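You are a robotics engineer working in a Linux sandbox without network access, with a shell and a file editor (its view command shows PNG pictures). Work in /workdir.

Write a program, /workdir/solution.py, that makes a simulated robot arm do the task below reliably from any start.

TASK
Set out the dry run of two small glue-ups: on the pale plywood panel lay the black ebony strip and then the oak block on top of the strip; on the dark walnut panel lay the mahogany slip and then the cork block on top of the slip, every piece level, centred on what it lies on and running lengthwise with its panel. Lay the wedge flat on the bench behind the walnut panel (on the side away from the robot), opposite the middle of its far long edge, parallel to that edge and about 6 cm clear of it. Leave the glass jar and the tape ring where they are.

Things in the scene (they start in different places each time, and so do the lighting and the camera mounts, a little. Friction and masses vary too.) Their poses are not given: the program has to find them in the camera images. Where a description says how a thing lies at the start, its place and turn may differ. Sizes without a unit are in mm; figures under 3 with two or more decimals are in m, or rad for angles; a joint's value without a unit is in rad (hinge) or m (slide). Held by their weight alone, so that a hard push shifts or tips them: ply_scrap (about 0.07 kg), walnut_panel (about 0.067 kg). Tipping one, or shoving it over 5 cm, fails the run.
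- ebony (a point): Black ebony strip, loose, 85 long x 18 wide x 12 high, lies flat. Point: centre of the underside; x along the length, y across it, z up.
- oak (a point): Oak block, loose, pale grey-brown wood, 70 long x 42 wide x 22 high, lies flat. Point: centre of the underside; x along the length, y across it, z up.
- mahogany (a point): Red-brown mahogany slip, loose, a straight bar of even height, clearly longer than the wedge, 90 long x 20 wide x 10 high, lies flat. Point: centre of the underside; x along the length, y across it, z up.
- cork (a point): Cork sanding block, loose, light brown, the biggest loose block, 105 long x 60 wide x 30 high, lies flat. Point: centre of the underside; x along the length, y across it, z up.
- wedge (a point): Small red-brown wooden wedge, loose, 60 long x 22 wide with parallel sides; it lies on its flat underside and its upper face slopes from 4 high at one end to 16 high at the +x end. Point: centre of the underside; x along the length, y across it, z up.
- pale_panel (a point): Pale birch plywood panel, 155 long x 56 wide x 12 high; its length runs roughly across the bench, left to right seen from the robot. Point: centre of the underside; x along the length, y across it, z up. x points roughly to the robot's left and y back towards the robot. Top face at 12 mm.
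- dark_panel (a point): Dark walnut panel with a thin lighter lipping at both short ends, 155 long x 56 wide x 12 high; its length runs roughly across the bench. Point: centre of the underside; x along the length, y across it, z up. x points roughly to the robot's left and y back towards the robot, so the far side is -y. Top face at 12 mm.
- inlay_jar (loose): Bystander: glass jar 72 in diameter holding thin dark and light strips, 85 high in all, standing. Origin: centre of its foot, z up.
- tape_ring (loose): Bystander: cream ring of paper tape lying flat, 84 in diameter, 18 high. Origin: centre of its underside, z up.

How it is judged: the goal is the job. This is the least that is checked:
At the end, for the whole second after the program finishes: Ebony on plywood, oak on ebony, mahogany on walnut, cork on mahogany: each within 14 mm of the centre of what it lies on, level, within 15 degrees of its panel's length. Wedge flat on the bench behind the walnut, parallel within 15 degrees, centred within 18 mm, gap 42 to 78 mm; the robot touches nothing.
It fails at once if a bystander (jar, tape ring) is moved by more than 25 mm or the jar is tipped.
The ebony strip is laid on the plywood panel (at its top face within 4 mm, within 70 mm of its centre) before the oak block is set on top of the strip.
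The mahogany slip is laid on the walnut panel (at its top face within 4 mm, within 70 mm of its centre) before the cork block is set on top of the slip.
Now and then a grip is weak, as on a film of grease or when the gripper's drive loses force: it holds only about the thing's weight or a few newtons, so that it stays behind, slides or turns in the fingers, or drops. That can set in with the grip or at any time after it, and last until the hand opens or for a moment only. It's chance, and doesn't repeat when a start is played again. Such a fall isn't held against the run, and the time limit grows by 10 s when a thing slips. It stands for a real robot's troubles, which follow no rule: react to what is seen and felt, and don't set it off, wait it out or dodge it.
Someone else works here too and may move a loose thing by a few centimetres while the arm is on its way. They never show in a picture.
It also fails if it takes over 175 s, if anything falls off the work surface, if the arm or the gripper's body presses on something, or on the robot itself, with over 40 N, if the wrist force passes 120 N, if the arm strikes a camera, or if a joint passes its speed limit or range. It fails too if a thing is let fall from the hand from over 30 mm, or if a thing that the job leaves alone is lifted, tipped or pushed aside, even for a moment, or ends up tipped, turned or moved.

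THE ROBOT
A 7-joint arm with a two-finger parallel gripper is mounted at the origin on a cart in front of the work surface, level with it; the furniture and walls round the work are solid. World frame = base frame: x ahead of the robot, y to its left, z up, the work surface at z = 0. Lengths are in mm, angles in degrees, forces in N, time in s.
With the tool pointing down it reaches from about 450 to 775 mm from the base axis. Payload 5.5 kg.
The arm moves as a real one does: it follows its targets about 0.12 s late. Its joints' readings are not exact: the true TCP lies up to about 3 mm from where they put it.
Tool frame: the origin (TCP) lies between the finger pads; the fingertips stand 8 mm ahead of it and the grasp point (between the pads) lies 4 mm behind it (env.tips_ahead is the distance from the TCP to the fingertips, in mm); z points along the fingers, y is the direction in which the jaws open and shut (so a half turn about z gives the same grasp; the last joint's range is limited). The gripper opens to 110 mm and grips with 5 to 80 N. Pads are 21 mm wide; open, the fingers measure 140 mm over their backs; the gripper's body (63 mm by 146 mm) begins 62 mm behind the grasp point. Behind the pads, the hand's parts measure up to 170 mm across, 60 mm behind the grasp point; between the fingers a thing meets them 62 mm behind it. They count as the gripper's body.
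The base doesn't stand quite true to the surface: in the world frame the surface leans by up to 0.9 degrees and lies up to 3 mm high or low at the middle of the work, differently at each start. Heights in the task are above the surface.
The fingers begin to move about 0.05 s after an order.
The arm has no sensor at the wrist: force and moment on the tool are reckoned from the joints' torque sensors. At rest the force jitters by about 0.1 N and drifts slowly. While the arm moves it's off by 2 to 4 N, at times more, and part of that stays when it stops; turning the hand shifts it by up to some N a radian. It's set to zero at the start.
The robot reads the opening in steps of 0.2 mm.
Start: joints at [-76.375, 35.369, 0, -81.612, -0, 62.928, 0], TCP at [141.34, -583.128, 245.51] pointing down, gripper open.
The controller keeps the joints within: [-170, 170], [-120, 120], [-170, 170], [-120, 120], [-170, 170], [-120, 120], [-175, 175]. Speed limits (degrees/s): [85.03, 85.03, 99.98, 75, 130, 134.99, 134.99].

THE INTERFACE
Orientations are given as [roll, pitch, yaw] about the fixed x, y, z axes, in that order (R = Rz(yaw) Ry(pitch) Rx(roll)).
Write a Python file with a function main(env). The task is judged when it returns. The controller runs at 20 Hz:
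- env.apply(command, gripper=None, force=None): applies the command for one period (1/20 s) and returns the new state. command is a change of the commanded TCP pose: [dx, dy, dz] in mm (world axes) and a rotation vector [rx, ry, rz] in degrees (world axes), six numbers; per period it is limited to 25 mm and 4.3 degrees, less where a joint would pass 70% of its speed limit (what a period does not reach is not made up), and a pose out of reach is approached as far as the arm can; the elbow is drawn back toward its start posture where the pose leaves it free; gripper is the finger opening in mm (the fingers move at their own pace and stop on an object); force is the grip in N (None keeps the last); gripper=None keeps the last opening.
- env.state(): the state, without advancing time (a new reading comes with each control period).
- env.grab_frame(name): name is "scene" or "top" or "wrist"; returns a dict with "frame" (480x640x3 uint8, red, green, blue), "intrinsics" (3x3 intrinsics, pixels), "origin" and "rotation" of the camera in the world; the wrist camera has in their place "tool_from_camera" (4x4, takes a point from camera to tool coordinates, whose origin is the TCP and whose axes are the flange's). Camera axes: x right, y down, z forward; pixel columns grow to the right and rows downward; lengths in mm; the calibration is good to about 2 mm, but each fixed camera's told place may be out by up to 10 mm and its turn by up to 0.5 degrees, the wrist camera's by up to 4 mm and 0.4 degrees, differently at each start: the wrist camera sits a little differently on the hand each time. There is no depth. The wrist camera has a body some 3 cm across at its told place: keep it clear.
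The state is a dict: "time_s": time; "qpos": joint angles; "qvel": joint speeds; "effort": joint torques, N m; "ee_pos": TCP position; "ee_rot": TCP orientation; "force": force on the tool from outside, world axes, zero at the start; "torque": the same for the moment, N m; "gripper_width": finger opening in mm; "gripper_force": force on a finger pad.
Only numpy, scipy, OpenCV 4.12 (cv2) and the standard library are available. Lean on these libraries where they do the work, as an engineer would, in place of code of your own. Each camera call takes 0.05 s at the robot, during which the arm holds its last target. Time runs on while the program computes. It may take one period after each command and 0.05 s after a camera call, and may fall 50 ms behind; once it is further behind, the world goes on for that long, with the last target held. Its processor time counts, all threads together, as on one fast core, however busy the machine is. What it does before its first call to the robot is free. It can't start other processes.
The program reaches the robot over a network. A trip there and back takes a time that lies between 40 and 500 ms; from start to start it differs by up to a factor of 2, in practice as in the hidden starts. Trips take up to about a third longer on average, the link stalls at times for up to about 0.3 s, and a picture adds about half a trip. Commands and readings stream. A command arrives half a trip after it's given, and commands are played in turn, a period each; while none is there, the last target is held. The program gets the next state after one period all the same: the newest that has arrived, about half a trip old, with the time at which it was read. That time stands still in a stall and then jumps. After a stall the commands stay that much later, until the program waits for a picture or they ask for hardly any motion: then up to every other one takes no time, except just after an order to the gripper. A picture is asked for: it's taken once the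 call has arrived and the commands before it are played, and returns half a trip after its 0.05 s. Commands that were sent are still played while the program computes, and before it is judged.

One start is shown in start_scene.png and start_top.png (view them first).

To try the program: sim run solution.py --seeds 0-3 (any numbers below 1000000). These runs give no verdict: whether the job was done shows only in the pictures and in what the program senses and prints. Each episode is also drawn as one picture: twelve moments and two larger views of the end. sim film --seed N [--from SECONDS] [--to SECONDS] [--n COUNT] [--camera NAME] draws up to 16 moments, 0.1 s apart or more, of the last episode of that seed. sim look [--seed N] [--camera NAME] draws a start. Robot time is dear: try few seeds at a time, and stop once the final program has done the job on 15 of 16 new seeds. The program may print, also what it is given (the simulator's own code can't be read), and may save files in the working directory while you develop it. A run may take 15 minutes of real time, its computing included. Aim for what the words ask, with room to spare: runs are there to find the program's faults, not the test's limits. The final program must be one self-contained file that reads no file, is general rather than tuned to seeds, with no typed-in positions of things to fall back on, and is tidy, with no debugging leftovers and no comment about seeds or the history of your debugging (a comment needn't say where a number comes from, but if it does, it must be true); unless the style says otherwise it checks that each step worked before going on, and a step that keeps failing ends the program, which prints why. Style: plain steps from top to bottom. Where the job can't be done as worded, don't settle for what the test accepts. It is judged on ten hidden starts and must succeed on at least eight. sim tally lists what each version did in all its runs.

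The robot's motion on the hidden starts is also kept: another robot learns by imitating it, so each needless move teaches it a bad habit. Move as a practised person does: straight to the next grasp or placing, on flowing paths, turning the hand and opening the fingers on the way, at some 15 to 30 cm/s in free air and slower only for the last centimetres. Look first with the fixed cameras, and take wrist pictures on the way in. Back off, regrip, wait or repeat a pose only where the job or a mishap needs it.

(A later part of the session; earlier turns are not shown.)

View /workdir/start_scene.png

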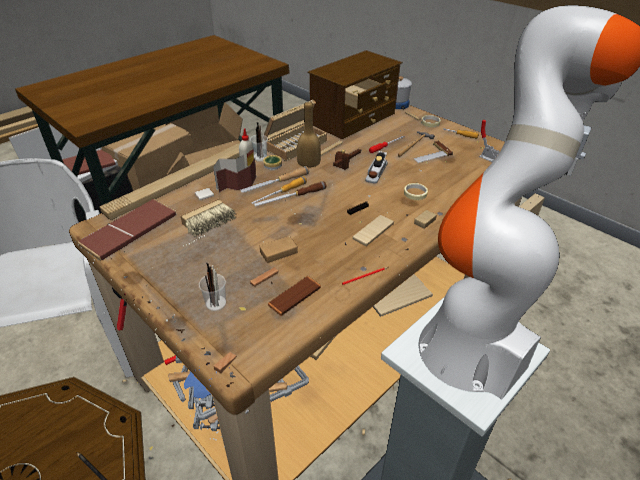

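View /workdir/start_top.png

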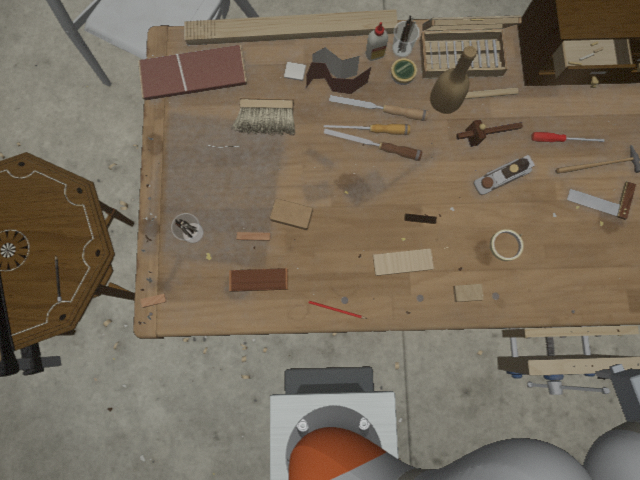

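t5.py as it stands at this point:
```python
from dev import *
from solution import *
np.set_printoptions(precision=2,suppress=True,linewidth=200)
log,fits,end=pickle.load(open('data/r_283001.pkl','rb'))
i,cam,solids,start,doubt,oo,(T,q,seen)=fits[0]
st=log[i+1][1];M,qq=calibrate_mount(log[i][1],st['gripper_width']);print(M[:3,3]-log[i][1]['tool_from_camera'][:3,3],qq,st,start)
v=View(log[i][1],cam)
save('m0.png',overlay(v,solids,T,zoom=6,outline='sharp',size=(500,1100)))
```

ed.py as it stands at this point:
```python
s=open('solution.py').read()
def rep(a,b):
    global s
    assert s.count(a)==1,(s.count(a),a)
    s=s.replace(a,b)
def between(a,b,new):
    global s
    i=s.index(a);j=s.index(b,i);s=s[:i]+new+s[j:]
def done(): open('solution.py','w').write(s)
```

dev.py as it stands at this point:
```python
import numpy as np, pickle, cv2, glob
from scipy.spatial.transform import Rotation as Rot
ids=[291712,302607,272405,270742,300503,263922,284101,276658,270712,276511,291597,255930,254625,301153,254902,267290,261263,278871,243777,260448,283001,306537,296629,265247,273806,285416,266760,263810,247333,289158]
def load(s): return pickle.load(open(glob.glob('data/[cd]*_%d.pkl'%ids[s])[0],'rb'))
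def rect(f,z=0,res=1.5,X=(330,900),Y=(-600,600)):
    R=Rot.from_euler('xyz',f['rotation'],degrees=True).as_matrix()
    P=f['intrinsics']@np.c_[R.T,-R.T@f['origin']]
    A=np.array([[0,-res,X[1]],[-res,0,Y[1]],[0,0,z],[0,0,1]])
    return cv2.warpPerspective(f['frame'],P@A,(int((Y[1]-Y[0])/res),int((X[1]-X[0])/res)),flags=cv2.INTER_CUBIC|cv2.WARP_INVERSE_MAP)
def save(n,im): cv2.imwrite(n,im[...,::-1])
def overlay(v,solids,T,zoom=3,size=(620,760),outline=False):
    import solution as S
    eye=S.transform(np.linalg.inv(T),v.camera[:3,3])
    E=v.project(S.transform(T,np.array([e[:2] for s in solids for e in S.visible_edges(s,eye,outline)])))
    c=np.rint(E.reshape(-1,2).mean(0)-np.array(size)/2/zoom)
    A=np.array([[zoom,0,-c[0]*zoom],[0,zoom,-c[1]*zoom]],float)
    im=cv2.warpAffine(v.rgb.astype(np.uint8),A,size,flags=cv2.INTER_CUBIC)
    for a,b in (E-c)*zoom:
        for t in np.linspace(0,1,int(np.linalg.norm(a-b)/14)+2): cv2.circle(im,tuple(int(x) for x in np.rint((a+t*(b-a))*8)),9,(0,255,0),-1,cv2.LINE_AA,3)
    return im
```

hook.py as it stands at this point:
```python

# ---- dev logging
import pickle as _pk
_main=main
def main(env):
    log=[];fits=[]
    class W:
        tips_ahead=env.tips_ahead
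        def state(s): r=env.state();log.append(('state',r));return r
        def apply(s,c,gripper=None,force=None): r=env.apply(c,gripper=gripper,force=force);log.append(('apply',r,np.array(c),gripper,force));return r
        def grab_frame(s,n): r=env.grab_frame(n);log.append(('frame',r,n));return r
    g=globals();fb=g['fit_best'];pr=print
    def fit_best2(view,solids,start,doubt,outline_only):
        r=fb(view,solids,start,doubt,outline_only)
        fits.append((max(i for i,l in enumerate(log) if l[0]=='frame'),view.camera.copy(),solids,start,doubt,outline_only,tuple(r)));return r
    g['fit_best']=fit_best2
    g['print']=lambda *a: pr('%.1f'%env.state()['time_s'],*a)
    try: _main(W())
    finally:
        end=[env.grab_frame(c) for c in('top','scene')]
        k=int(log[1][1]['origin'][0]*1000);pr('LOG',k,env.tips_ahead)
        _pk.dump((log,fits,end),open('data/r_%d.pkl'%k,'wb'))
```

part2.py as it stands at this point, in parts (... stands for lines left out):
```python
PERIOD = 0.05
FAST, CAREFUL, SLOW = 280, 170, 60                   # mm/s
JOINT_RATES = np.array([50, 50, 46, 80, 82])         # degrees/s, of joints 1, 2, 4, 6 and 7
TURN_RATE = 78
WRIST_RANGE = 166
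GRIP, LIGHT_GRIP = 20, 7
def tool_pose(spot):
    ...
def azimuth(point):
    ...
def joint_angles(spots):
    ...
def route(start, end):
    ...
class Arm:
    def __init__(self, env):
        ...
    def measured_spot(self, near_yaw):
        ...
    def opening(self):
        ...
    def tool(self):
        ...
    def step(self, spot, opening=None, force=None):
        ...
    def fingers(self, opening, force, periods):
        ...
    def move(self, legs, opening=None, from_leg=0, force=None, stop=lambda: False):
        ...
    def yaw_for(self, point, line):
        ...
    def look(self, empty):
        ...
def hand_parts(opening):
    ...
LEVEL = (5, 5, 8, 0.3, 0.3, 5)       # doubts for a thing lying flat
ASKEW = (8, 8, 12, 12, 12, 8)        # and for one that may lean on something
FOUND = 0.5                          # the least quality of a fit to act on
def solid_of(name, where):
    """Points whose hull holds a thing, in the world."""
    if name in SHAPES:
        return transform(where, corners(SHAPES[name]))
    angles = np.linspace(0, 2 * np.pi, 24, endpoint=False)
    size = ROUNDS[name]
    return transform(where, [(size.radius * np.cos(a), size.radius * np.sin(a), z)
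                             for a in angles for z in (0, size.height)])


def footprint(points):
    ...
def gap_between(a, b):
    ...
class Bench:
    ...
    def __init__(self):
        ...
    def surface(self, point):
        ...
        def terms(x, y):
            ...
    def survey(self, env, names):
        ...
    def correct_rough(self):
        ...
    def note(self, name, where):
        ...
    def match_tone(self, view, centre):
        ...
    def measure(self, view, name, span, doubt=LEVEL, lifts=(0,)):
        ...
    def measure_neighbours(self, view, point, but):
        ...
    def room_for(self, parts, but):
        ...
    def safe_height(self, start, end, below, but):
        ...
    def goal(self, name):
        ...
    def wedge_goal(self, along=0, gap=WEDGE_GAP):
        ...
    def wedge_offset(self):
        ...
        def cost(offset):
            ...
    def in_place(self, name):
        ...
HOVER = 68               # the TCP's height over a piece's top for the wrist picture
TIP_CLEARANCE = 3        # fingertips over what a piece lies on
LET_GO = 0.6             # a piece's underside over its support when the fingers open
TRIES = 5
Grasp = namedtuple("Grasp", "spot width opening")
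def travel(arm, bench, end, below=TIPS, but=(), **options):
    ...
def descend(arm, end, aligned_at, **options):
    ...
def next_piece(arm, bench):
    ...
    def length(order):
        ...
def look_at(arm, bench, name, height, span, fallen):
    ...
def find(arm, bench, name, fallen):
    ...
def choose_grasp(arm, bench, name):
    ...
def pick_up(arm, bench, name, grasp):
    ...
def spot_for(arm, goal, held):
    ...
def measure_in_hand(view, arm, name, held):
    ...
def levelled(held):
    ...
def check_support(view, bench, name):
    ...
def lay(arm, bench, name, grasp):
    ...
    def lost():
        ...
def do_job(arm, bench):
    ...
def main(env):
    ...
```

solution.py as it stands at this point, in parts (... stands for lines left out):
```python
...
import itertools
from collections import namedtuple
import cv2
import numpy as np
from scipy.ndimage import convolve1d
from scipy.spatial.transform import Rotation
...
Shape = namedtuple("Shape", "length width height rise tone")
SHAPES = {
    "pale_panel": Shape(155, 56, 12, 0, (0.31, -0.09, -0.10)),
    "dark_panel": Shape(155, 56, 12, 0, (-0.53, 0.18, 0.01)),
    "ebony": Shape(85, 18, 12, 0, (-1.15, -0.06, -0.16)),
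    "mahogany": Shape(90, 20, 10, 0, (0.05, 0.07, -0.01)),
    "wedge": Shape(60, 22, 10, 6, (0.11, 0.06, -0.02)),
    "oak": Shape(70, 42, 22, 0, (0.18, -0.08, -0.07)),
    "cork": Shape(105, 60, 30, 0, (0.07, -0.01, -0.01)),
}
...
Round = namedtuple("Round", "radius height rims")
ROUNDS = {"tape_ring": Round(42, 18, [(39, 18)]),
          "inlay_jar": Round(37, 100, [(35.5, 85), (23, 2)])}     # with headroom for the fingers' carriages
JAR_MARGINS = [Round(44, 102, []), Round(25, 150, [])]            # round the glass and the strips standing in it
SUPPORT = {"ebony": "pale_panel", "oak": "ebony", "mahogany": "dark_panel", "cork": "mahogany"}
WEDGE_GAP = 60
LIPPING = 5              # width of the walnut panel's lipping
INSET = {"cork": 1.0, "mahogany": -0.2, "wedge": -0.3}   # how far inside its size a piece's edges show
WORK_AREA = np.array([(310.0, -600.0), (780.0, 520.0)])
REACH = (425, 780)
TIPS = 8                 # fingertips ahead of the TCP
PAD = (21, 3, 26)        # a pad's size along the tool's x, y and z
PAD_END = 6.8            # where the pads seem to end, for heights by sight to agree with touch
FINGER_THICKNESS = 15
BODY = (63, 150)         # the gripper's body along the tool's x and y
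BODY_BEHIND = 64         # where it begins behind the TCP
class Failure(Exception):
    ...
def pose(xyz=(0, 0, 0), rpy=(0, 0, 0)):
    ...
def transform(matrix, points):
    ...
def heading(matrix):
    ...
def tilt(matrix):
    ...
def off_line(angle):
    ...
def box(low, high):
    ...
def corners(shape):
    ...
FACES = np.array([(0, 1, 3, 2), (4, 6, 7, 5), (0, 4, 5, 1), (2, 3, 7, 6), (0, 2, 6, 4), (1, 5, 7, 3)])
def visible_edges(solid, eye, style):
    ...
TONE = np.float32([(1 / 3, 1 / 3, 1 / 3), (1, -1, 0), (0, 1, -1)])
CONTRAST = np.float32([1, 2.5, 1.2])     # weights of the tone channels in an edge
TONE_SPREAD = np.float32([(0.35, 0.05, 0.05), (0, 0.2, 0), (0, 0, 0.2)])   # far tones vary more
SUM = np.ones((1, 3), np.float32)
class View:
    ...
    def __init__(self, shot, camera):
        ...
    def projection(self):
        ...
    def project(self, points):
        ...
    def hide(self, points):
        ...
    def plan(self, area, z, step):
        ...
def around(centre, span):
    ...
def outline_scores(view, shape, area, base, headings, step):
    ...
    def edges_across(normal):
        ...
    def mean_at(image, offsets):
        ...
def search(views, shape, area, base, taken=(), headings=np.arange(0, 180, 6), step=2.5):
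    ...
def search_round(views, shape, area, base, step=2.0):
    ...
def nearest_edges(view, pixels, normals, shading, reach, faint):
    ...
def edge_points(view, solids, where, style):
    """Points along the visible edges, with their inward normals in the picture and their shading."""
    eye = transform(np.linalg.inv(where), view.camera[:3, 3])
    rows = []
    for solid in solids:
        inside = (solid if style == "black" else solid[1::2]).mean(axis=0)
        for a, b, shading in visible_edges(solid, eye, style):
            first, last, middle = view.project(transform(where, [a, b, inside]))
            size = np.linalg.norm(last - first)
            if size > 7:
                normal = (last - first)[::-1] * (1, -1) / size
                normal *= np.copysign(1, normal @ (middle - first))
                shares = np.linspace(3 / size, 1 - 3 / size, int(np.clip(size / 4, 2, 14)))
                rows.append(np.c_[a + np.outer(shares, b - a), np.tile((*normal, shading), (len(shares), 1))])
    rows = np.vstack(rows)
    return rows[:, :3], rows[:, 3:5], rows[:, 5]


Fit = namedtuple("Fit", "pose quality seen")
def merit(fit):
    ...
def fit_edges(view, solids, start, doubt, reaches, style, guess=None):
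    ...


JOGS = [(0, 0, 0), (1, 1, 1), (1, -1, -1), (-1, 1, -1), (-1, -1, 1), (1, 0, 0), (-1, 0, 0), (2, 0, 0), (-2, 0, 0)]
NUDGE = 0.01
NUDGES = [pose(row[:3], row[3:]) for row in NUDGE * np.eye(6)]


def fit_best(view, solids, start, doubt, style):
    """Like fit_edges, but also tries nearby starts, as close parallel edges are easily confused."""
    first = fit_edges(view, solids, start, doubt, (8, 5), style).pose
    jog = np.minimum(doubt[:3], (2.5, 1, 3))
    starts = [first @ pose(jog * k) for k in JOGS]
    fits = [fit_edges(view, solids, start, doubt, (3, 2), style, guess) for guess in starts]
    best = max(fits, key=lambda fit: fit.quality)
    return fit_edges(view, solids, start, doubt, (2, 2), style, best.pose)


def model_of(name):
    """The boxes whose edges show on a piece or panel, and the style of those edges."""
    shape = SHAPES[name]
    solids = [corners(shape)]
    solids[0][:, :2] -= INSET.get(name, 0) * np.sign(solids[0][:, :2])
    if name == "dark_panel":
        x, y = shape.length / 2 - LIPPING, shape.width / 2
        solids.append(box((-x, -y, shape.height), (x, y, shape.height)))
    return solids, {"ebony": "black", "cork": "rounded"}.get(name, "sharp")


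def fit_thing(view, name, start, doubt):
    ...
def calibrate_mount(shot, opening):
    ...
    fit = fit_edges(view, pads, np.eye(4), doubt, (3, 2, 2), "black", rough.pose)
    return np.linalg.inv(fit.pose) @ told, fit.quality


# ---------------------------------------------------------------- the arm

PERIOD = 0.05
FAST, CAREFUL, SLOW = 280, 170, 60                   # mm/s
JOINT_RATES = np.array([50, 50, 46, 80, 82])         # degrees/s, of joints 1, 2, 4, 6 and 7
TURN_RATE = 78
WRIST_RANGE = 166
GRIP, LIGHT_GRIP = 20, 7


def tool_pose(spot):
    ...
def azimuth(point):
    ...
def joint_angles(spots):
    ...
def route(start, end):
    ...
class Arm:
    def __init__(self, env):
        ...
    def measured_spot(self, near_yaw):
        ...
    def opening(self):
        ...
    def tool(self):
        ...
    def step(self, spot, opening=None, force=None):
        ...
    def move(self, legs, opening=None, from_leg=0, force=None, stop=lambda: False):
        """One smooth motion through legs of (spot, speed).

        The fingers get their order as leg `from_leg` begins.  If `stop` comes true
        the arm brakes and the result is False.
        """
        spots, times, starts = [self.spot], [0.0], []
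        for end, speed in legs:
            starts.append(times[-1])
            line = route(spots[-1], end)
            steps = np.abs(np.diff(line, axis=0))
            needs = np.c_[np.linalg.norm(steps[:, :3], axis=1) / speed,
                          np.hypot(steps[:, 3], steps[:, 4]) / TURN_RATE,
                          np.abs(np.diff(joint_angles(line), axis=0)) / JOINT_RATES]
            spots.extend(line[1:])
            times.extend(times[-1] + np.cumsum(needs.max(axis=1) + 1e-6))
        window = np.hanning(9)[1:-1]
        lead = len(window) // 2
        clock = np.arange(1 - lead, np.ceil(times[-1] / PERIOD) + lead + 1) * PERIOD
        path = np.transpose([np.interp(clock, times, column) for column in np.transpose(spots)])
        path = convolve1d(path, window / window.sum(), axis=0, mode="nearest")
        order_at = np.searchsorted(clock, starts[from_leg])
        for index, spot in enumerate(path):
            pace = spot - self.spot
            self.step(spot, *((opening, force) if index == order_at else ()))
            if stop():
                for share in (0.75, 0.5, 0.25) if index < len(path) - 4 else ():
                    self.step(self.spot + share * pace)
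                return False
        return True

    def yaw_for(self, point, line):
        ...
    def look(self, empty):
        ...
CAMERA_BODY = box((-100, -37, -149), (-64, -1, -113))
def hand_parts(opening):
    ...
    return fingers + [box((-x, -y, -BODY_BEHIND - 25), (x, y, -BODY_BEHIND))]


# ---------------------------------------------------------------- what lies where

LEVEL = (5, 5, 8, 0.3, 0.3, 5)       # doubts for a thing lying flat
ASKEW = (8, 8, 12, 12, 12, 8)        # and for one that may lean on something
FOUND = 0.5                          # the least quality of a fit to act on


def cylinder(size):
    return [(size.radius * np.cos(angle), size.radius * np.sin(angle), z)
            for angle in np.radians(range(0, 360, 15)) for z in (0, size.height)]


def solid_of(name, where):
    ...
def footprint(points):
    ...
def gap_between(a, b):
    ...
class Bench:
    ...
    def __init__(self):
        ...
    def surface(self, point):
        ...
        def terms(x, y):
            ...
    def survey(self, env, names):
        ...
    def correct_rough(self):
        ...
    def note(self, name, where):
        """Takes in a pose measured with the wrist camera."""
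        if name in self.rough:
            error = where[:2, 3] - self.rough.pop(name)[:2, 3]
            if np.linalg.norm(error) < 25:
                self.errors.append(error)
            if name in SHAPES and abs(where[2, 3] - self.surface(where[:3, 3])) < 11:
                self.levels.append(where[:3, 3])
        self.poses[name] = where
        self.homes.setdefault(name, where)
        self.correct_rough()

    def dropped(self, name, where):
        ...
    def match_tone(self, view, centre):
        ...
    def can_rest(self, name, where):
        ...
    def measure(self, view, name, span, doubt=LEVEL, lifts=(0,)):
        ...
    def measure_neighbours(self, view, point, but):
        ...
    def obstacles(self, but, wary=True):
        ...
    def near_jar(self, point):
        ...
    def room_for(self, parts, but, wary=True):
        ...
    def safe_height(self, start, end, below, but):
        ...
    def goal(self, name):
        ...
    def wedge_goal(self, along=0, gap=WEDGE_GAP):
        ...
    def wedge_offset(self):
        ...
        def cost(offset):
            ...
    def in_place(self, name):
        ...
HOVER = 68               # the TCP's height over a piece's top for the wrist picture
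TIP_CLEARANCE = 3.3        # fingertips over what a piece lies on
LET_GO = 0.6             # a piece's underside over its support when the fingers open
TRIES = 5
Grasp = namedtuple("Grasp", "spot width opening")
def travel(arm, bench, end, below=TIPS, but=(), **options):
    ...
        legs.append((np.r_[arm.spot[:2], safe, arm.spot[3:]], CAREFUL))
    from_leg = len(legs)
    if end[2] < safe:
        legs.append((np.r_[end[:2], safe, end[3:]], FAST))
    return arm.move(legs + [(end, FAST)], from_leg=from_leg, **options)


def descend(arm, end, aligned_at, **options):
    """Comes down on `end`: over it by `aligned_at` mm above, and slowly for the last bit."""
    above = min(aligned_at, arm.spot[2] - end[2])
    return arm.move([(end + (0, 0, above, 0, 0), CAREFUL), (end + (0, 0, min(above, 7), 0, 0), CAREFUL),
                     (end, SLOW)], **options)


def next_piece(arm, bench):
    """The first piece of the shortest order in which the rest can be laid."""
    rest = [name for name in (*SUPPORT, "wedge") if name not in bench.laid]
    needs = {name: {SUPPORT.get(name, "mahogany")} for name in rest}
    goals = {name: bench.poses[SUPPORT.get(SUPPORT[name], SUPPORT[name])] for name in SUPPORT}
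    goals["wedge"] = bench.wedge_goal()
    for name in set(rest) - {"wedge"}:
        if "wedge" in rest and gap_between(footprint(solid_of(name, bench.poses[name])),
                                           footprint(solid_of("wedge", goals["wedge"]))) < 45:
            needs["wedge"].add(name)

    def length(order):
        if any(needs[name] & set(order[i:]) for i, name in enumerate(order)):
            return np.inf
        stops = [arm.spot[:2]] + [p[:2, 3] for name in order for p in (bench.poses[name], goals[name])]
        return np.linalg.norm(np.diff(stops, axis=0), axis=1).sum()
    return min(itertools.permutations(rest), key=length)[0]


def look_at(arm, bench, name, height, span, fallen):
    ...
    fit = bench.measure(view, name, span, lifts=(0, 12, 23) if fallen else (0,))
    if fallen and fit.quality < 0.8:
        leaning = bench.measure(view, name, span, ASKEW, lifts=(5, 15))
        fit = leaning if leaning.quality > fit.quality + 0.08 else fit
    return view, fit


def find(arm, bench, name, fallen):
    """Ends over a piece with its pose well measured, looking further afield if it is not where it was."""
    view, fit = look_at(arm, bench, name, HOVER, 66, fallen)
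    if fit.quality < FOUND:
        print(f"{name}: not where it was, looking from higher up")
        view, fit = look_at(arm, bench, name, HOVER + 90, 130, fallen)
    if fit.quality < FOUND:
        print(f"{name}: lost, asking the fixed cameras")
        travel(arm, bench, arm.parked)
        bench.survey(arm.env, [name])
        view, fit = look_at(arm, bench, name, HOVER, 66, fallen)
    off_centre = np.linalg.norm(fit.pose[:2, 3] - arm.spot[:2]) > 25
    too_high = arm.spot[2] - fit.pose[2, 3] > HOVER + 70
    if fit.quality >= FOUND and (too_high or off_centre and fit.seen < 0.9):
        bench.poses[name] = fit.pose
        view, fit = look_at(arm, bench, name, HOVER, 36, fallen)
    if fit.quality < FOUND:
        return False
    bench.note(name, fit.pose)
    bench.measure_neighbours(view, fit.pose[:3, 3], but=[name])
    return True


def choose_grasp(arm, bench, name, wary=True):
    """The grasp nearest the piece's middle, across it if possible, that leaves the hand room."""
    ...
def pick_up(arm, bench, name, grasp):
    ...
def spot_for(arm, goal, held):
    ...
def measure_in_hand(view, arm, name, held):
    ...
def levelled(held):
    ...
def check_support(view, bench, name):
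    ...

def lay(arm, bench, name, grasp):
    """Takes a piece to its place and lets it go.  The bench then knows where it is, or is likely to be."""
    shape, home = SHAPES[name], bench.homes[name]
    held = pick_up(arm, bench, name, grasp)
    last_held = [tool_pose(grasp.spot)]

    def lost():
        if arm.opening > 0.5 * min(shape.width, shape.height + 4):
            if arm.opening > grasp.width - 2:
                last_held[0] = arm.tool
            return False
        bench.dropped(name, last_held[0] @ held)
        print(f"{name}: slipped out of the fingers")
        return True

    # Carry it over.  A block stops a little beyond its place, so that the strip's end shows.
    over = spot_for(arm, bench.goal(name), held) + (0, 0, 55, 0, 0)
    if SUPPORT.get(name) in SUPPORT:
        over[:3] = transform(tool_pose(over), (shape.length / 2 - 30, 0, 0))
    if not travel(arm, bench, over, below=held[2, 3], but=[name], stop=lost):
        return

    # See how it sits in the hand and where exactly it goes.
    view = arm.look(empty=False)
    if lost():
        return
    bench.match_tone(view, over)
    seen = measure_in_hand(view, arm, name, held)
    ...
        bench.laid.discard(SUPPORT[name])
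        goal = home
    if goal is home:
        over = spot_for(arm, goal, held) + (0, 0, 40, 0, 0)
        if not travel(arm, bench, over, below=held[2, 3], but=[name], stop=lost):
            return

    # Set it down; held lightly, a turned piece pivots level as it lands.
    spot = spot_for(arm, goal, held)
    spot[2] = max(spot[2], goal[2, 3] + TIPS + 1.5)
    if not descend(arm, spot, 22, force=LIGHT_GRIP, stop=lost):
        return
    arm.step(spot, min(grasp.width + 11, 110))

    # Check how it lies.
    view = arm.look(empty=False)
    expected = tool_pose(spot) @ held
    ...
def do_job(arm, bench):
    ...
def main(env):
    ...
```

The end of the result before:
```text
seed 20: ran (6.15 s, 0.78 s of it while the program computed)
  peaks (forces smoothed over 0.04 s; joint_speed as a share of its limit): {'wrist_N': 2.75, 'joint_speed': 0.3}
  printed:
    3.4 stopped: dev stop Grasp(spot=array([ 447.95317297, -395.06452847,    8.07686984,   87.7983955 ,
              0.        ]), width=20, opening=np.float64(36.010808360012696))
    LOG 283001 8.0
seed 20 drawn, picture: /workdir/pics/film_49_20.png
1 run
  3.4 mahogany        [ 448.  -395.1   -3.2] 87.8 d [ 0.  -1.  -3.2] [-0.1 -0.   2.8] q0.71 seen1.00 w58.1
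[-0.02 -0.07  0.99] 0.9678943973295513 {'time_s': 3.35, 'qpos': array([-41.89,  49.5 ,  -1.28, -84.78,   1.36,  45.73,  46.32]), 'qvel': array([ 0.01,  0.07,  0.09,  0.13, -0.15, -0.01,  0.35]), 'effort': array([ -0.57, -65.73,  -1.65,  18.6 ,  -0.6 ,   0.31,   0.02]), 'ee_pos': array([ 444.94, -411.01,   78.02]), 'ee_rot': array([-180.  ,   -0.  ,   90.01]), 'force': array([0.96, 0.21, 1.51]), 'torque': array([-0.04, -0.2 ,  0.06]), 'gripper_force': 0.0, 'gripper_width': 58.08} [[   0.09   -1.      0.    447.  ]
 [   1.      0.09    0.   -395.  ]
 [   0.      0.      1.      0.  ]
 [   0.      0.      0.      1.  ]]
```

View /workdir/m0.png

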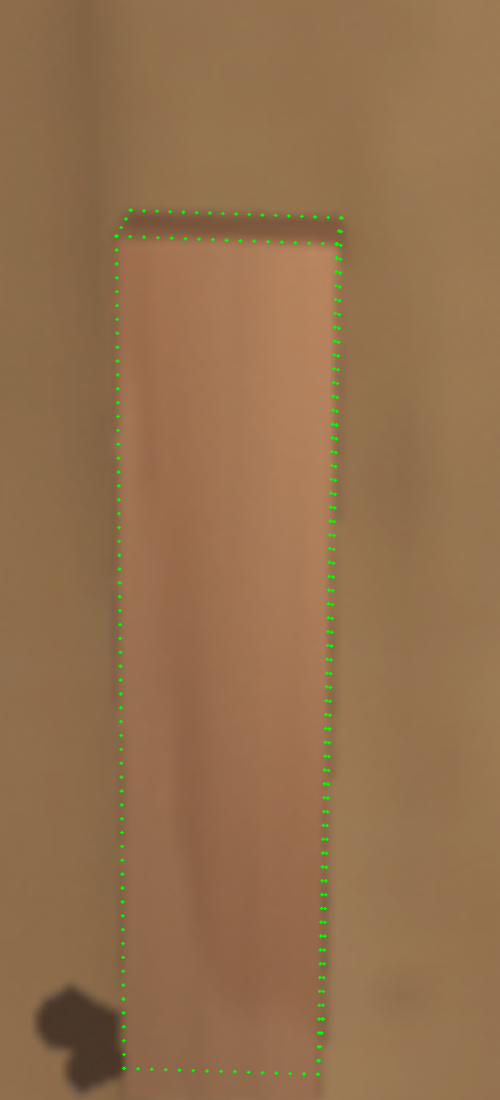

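```bash
cd /workdir; cat >> t5.py <<'E'
c=v.project(transform(T,[(45,0,10)]))[0].astype(int)
p=v.rgb[c[1]-10:c[1]+14,c[0]-10:c[0]+10].mean(1);print(np.c_[np.arange(-10,14),p,cv2.transform(np.log(p+12)[None],TONE)[0]])
t=v.tone[c[1]-170:c[1]+30,c[0]-50:c[0]+50]
cv2.imwrite('m0.png',cv2.resize(np.uint8(np.hstack([np.clip(128+(t[...,k]-np.median(t[...,k]))*g,0,255) for k,g in enumerate((400,900,900))])),None,fx=4,fy=4))
E
python3 t5.py | tail -24
```

View /workdir/m0.png

```text
[[-10.   144.35 104.25  75.1    4.76   0.3    0.29]
 [ -9.   144.8  104.35  75.6    4.76   0.3    0.28]
 [ -8.   145.   104.95  75.9    4.76   0.29   0.29]
 [ -7.   145.1  105.4   75.95   4.77   0.29   0.29]
 [ -6.   145.3  105.85  76.35   4.77   0.29   0.29]
 [ -5.   145.25 105.75  76.35   4.77   0.29   0.29]
 [ -4.   145.05 105.65  76.45   4.77   0.29   0.29]
 [ -3.   144.9  105.5   76.3    4.77   0.29   0.29]
 [ -2.   144.5  105.15  76.2    4.77   0.29   0.28]
 [ -1.   144.15 105.05  76.2    4.76   0.29   0.28]
 [  0.   144.   104.95  75.95   4.76   0.29   0.28]
 [  1.   143.9  104.8   75.95   4.76   0.29   0.28]
 [  2.   143.75 104.65  75.85   4.76   0.29   0.28]
 [  3.   143.6  104.7   75.65   4.76   0.29   0.29]
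 [  4.   143.55 104.95  76.05   4.76   0.29   0.28]
 [  5.   143.4  107.    76.85   4.77   0.27   0.29]
 [  6.   148.1  114.2   80.75   4.81   0.24   0.31]
 [  7.   153.15 119.6   84.1    4.85   0.23   0.31]
 [  8.   153.5  120.2   84.4    4.85   0.22   0.32]
 [  9.   153.65 120.15  84.35   4.85   0.23   0.32]
 [ 10.   153.7  120.1   84.35   4.85   0.23   0.32]
 [ 11.   153.85 119.9   84.15   4.85   0.23   0.32]
 [ 12.   153.75 120.    84.25   4.85   0.23   0.32]
 [ 13.   153.7  119.9   84.05   4.85   0.23   0.32]]
```

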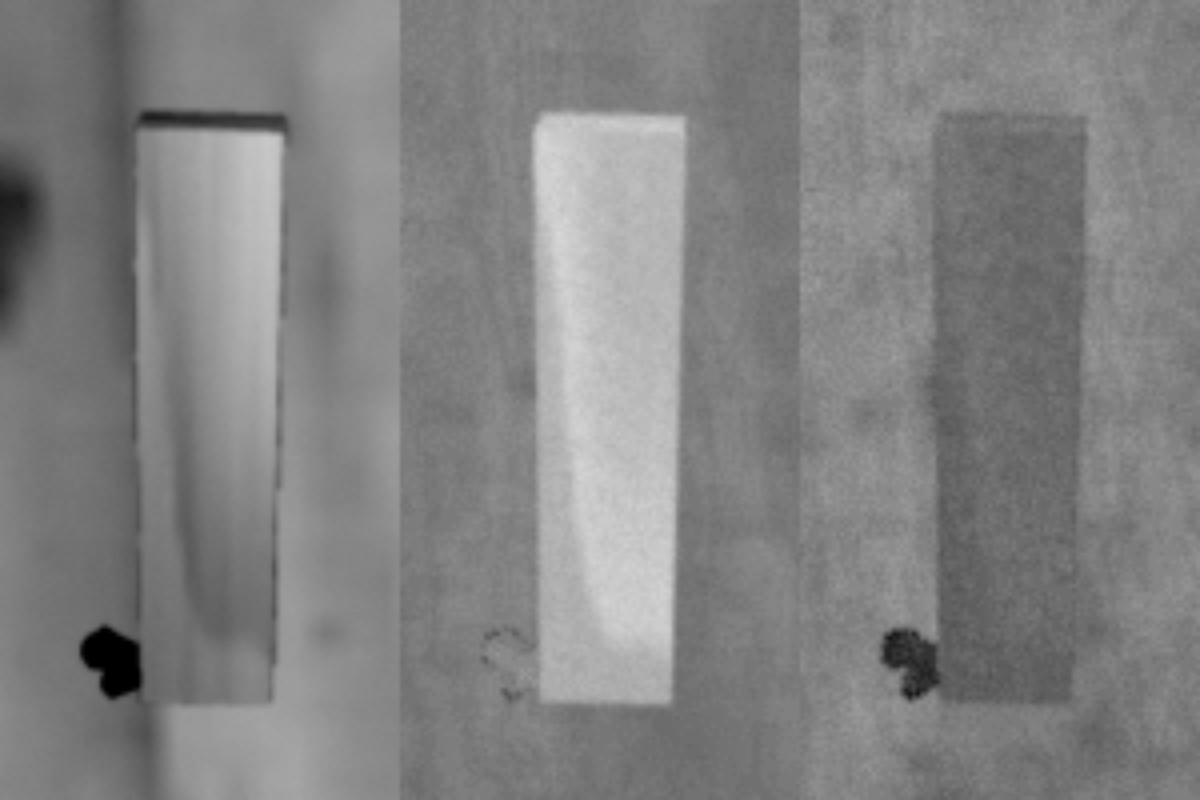

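```bash
cd /workdir; python3 - <<'E'
from ed import *
between("def fit_best","def model_of",'''def fit_best(view, solids, start, doubt, style):
    """Like fit_edges, but from many starts: close parallel edges are easily confused, faint ones missed."""
    def best_of(guesses):
        return max((fit_edges(view, solids, start, doubt, (3, 2), style, guess) for guess in guesses), key=merit).pose

    where = fit_edges(view, solids, start, doubt, (8, 5), style).pose
    where = best_of(where @ pose(np.minimum(doubt[:3], (2.5, 1, 3)) * jog) for jog in JOGS)
    if doubt[2] > 5:
        # Other heights, with either end of the top face kept where it is in the picture.
        rays = view.camera[:3, 3] - transform(where, solids[0][1::2].reshape(2, 2, 3).mean(axis=1))
        where = best_of([where] + [pose(ray * up / ray[2]) @ where for ray in rays for up in (-12, -8, -4, 4, 8, 12)])
    return fit_edges(view, solids, start, doubt, (2, 2), style, where)


''')
rep("np.clip(size / 4, 2, 14)","np.clip(size / 3, 2, 12)")
rep('''            if name in SHAPES and abs(where[2, 3] - self.surface(where[:3, 3])) < 11:
                self.levels.append(where[:3, 3])
''','''            if name in SHAPES:
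                sunk = self.surface(where[:3, 3]) - where[2, 3]
                if len(self.levels) >= 3:       # too low a height would drive the fingers into the bench
                    where = pose((0, 0, np.clip(sunk - 1.5, 0, 3))) @ where
                self.levels.append(where[:3, 3])
''')
# fast reaction to a drop
rep('''                for share in (0.75, 0.5, 0.25) if index < len(path) - 4 else ():
                    self.step(self.spot + share * pace)
''','''                if pace[2] <= 0:
                    pace[2] = 8
                for share in (0.75, 0.5, 0.25):
                    self.step(self.spot + share * pace)
''')
rep("the arm brakes and the result is False.","the arm brakes, rising as it does so, and the result is False.")
rep("FAST, CAREFUL, SLOW = 280, 170, 60 ","FAST, CAREFUL, SLOW = 280, 170, 45 ")
between("def descend","def next_piece",'''def descend(arm, end, aligned_at, **options):
    """Comes down on `end`: over it by `aligned_at` mm above, and slowly for the last centimetre."""
    above = min(aligned_at, arm.spot[2] - end[2])
    return arm.move([(end + (0, 0, above, 0, 0), CAREFUL), (end + (0, 0, min(above, 10), 0, 0), CAREFUL),
                     (end, SLOW)], **options)


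''')
between("    def lost():","        bench.dropped",'''    def lost(least=min(shape.width, shape.height + 4) / 2):
        if arm.opening > least:
            if arm.opening > grasp.width - 2:
                last_held[0] = arm.tool
            return False
''')
rep("    if not descend(arm, spot, 22, force=LIGHT_GRIP, stop=lost):","""    least = arm.opening - 2.5
    if not descend(arm, spot, 18, force=LIGHT_GRIP, from_leg=2, stop=lambda: lost(least)):""")
rep("    # Set it down; held lightly, a turned piece pivots level as it lands.","    # Set it down.  Held lightly at the last, it gives in the fingers and pivots level as it lands.")
rep('''    over = spot_for(arm, bench.goal(name), held) + (0, 0, 55, 0, 0)
    if SUPPORT.get(name) in SUPPORT:
        over[:3] = transform(tool_pose(over), (shape.length / 2 - 30, 0, 0))
''','''    over = spot_for(arm, bench.goal(name), held)
    if SUPPORT.get(name) in SUPPORT:
        over[:3] = transform(tool_pose(over), (shape.length / 2 - 28, 0, -30))
    else:
        over[2] += 45
''')
rep("FOUND = 0.5                          # the least quality of a fit to act on","FOUND = 0.5                          # the least quality of a fit to act on\nFOUND_AGAIN = 0.62                   # the same for a fallen piece, which could be lying anyhow")
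between("def find(","    bench.note(name, fit.pose)\n    bench.measure_n",'''def find(arm, bench, name, fallen):
    """Ends over a piece with its pose well measured, looking further afield if it is not where it was."""
    needed = FOUND_AGAIN if fallen and name != "cork" else FOUND
    view, fit = look_at(arm, bench, name, HOVER, 66, fallen)
    if fit.quality < needed:
        print(f"{name}: not where it was, looking from higher up")
        view, fit = look_at(arm, bench, name, HOVER + 90, 130, fallen)
    if fit.quality < needed:
        print(f"{name}: lost, asking the fixed cameras")
        travel(arm, bench, arm.parked)
        bench.survey(arm.env, [name])
        view, fit = look_at(arm, bench, name, HOVER, 66, fallen)
    off_centre = np.linalg.norm(fit.pose[:2, 3] - arm.spot[:2]) > 25
    too_high = arm.spot[2] - fit.pose[2, 3] > HOVER + 70
    if fit.quality >= needed and (too_high or off_centre and fit.seen < 0.9):
        bench.poses[name] = fit.pose
        view, fit = look_at(arm, bench, name, HOVER, 36, fallen)
    if fit.quality < needed:
        return False
''')
done()
s=open('hook.py').read()
s=s.replace("        end=[env.grab_frame(c) for c in('top','scene')]\n","        end=None\n")
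open('hook.py','w').write(s)
E
cat > t6.py <<'E'
# every logged first look at a piece, searched and fitted from wrong bench heights
from dev import *
from solution import *
import sys,time
np.set_printoptions(precision=1,suppress=True,linewidth=200)
for fn in sorted(glob.glob('data/r_*.pkl')):
  log,fits,end=pickle.load(open(fn,'rb'));seen=set();b=Bench()
  f=log[1][1];b.top=View(f,pose(f['origin'],f['rotation']));b.top.tone-=np.median(b.top.plan(WORK_AREA*(1,.7)+[(60,0),(-60,0)],0,8)[0],axis=(0,1))
  out=[]
  for i,cam,solids,start,doubt,oo,(T,q,sn) in fits:
    if doubt!=LEVEL or len(solids)==2: continue
    n=min(SHAPES,key=lambda n:abs(SHAPES[n].length-np.linalg.norm(solids[0][4]-solids[0][0])));st=log[i+1][1]
    if n in seen or 'panel' in n or abs(st['gripper_width']-SHAPES[n].width-38)>1: continue
    seen.add(n);v=View(log[i][1],cam)
    for part in hand_parts(st['gripper_width']): v.hide(transform(pose(st['ee_pos'],st['ee_rot']),part))
    b.match_tone(v,st['ee_pos']);r=[];t=time.process_time()
    for dz in(-10,-5,0,5,10):
      p,sc=search([v],SHAPES[n],around(st['ee_pos'],66),T[2,3]+dz,(),np.arange(0,180,5),2)
      ft=max((fit_thing(v,n,p@pose(rpy=(0,0,a)),LEVEL) for a in((0,180) if n=='wedge' else(0,))),key=merit);r.append((ft.pose[2,3],ft.quality,sc))
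    r=np.array(r);out.append('%s z%.1f±%.1f q%.2f s%.2f%s'%(n[:4],np.median(r[:,0]),np.ptp(r[:,0]),r[:,1].min(),r[:,2].min(),' !!'+str(r[:,0]) if np.ptp(r[:,0])>1.2 else ''))
  print(fn[7:13],*out,'%.2f'%((time.process_time()-t)/5),sep=' | ')
E
OMP_NUM_THREADS=1 python3 t6.py
```

```text
243777 | ebon z0.6±0.2 q0.95 s0.65 | maho z4.9±0.3 q0.80 s0.66 | cork z1.7±0.3 q0.79 s0.67 | wedg z3.7±0.4 q0.90 s0.62 | oak z5.9±0.3 q0.88 s0.84 | 0.07
254625 | maho z-2.0±0.2 q0.80 s0.66 | ebon z4.1±0.2 q0.97 s0.72 | cork z5.5±0.2 q0.78 s0.63 | oak z3.2±0.2 q0.89 s0.84 | 0.07
263922 | ebon z-2.5±0.2 q0.96 s0.72 | oak z-2.4±0.3 q0.85 s0.86 | maho z2.0±0.3 q0.83 s0.68 | cork z4.3±0.2 q0.67 s0.49 | wedg z0.6±1.9 q0.78 s0.64 !![0.3 0.5 1.8 2.1 0.6] | 0.13
267290 | ebon z-6.6±0.2 q0.97 s0.71 | oak z2.0±0.2 q0.78 s0.85 | maho z1.2±0.2 q0.77 s0.69 | wedg z1.2±0.4 q0.78 s0.67 | cork z-1.5±0.2 q0.73 s0.62 | 0.07
270712 | maho z1.0±0.3 q0.83 s0.71 | cork z0.1±0.4 q0.68 s0.55 | wedg z0.8±0.3 q0.82 s0.62 | ebon z0.2±0.3 q0.98 s0.75 | oak z0.2±0.3 q0.89 s0.80 | 0.07
270742 | maho z-1.5±0.2 q0.85 s0.70 | ebon z-1.0±0.2 q0.98 s0.73 | cork z0.7±0.2 q0.77 s0.67 | oak z0.5±0.3 q0.89 s0.77 | wedg z-6.1±0.5 q0.91 s0.73 | 0.13
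272405 | ebon z0.2±0.2 q0.97 s0.68 | maho z3.6±0.3 q0.85 s0.62 | oak z0.4±0.2 q0.91 s0.85 | wedg z2.6±0.4 q0.81 s0.59 | cork z-4.2±0.2 q0.85 s0.64 | 0.07
276658 | maho z6.2±0.2 q0.85 s0.70 | cork z7.5±0.2 q0.68 s0.60 | ebon z5.4±0.3 q0.96 s0.66 | oak z1.5±0.2 q0.89 s0.85 | wedg z-2.2±0.4 q0.81 s0.60 | 0.12
283001 | maho z4.1±0.3 q0.72 s0.63 | 0.07
284101 | maho z2.3±0.2 q0.83 s0.72 | cork z2.3±0.8 q0.69 s0.53 | wedg z2.4±0.3 q0.84 s0.63 | ebon z3.1±0.2 q0.98 s0.78 | oak z5.7±0.2 q0.91 s0.87 | 0.07
291712 | ebon z0.4±0.2 q0.96 s0.60 | maho z4.9±0.2 q0.80 s0.71 | wedg z3.3±0.5 q0.79 s0.67 | oak z5.5±0.3 q0.89 s0.80 | cork z6.5±0.3 q0.74 s0.63 | 0.07
300503 | maho z4.0±0.2 q0.90 s0.70 | ebon z4.4±0.3 q0.98 s0.75 | oak z3.2±0.5 q0.82 s0.80 | cork z2.7±0.7 q0.67 s0.51 | wedg z3.0±0.4 q0.90 s0.68 | 0.14
302607 | maho z2.0±0.1 q0.83 s0.61 | wedg z-0.5±0.4 q0.90 s0.66 | ebon z0.2±0.2 q0.98 s0.77 | cork z-0.2±0.3 q0.75 s0.60 | oak z1.9±0.8 q0.81 s0.76 | 0.07
```

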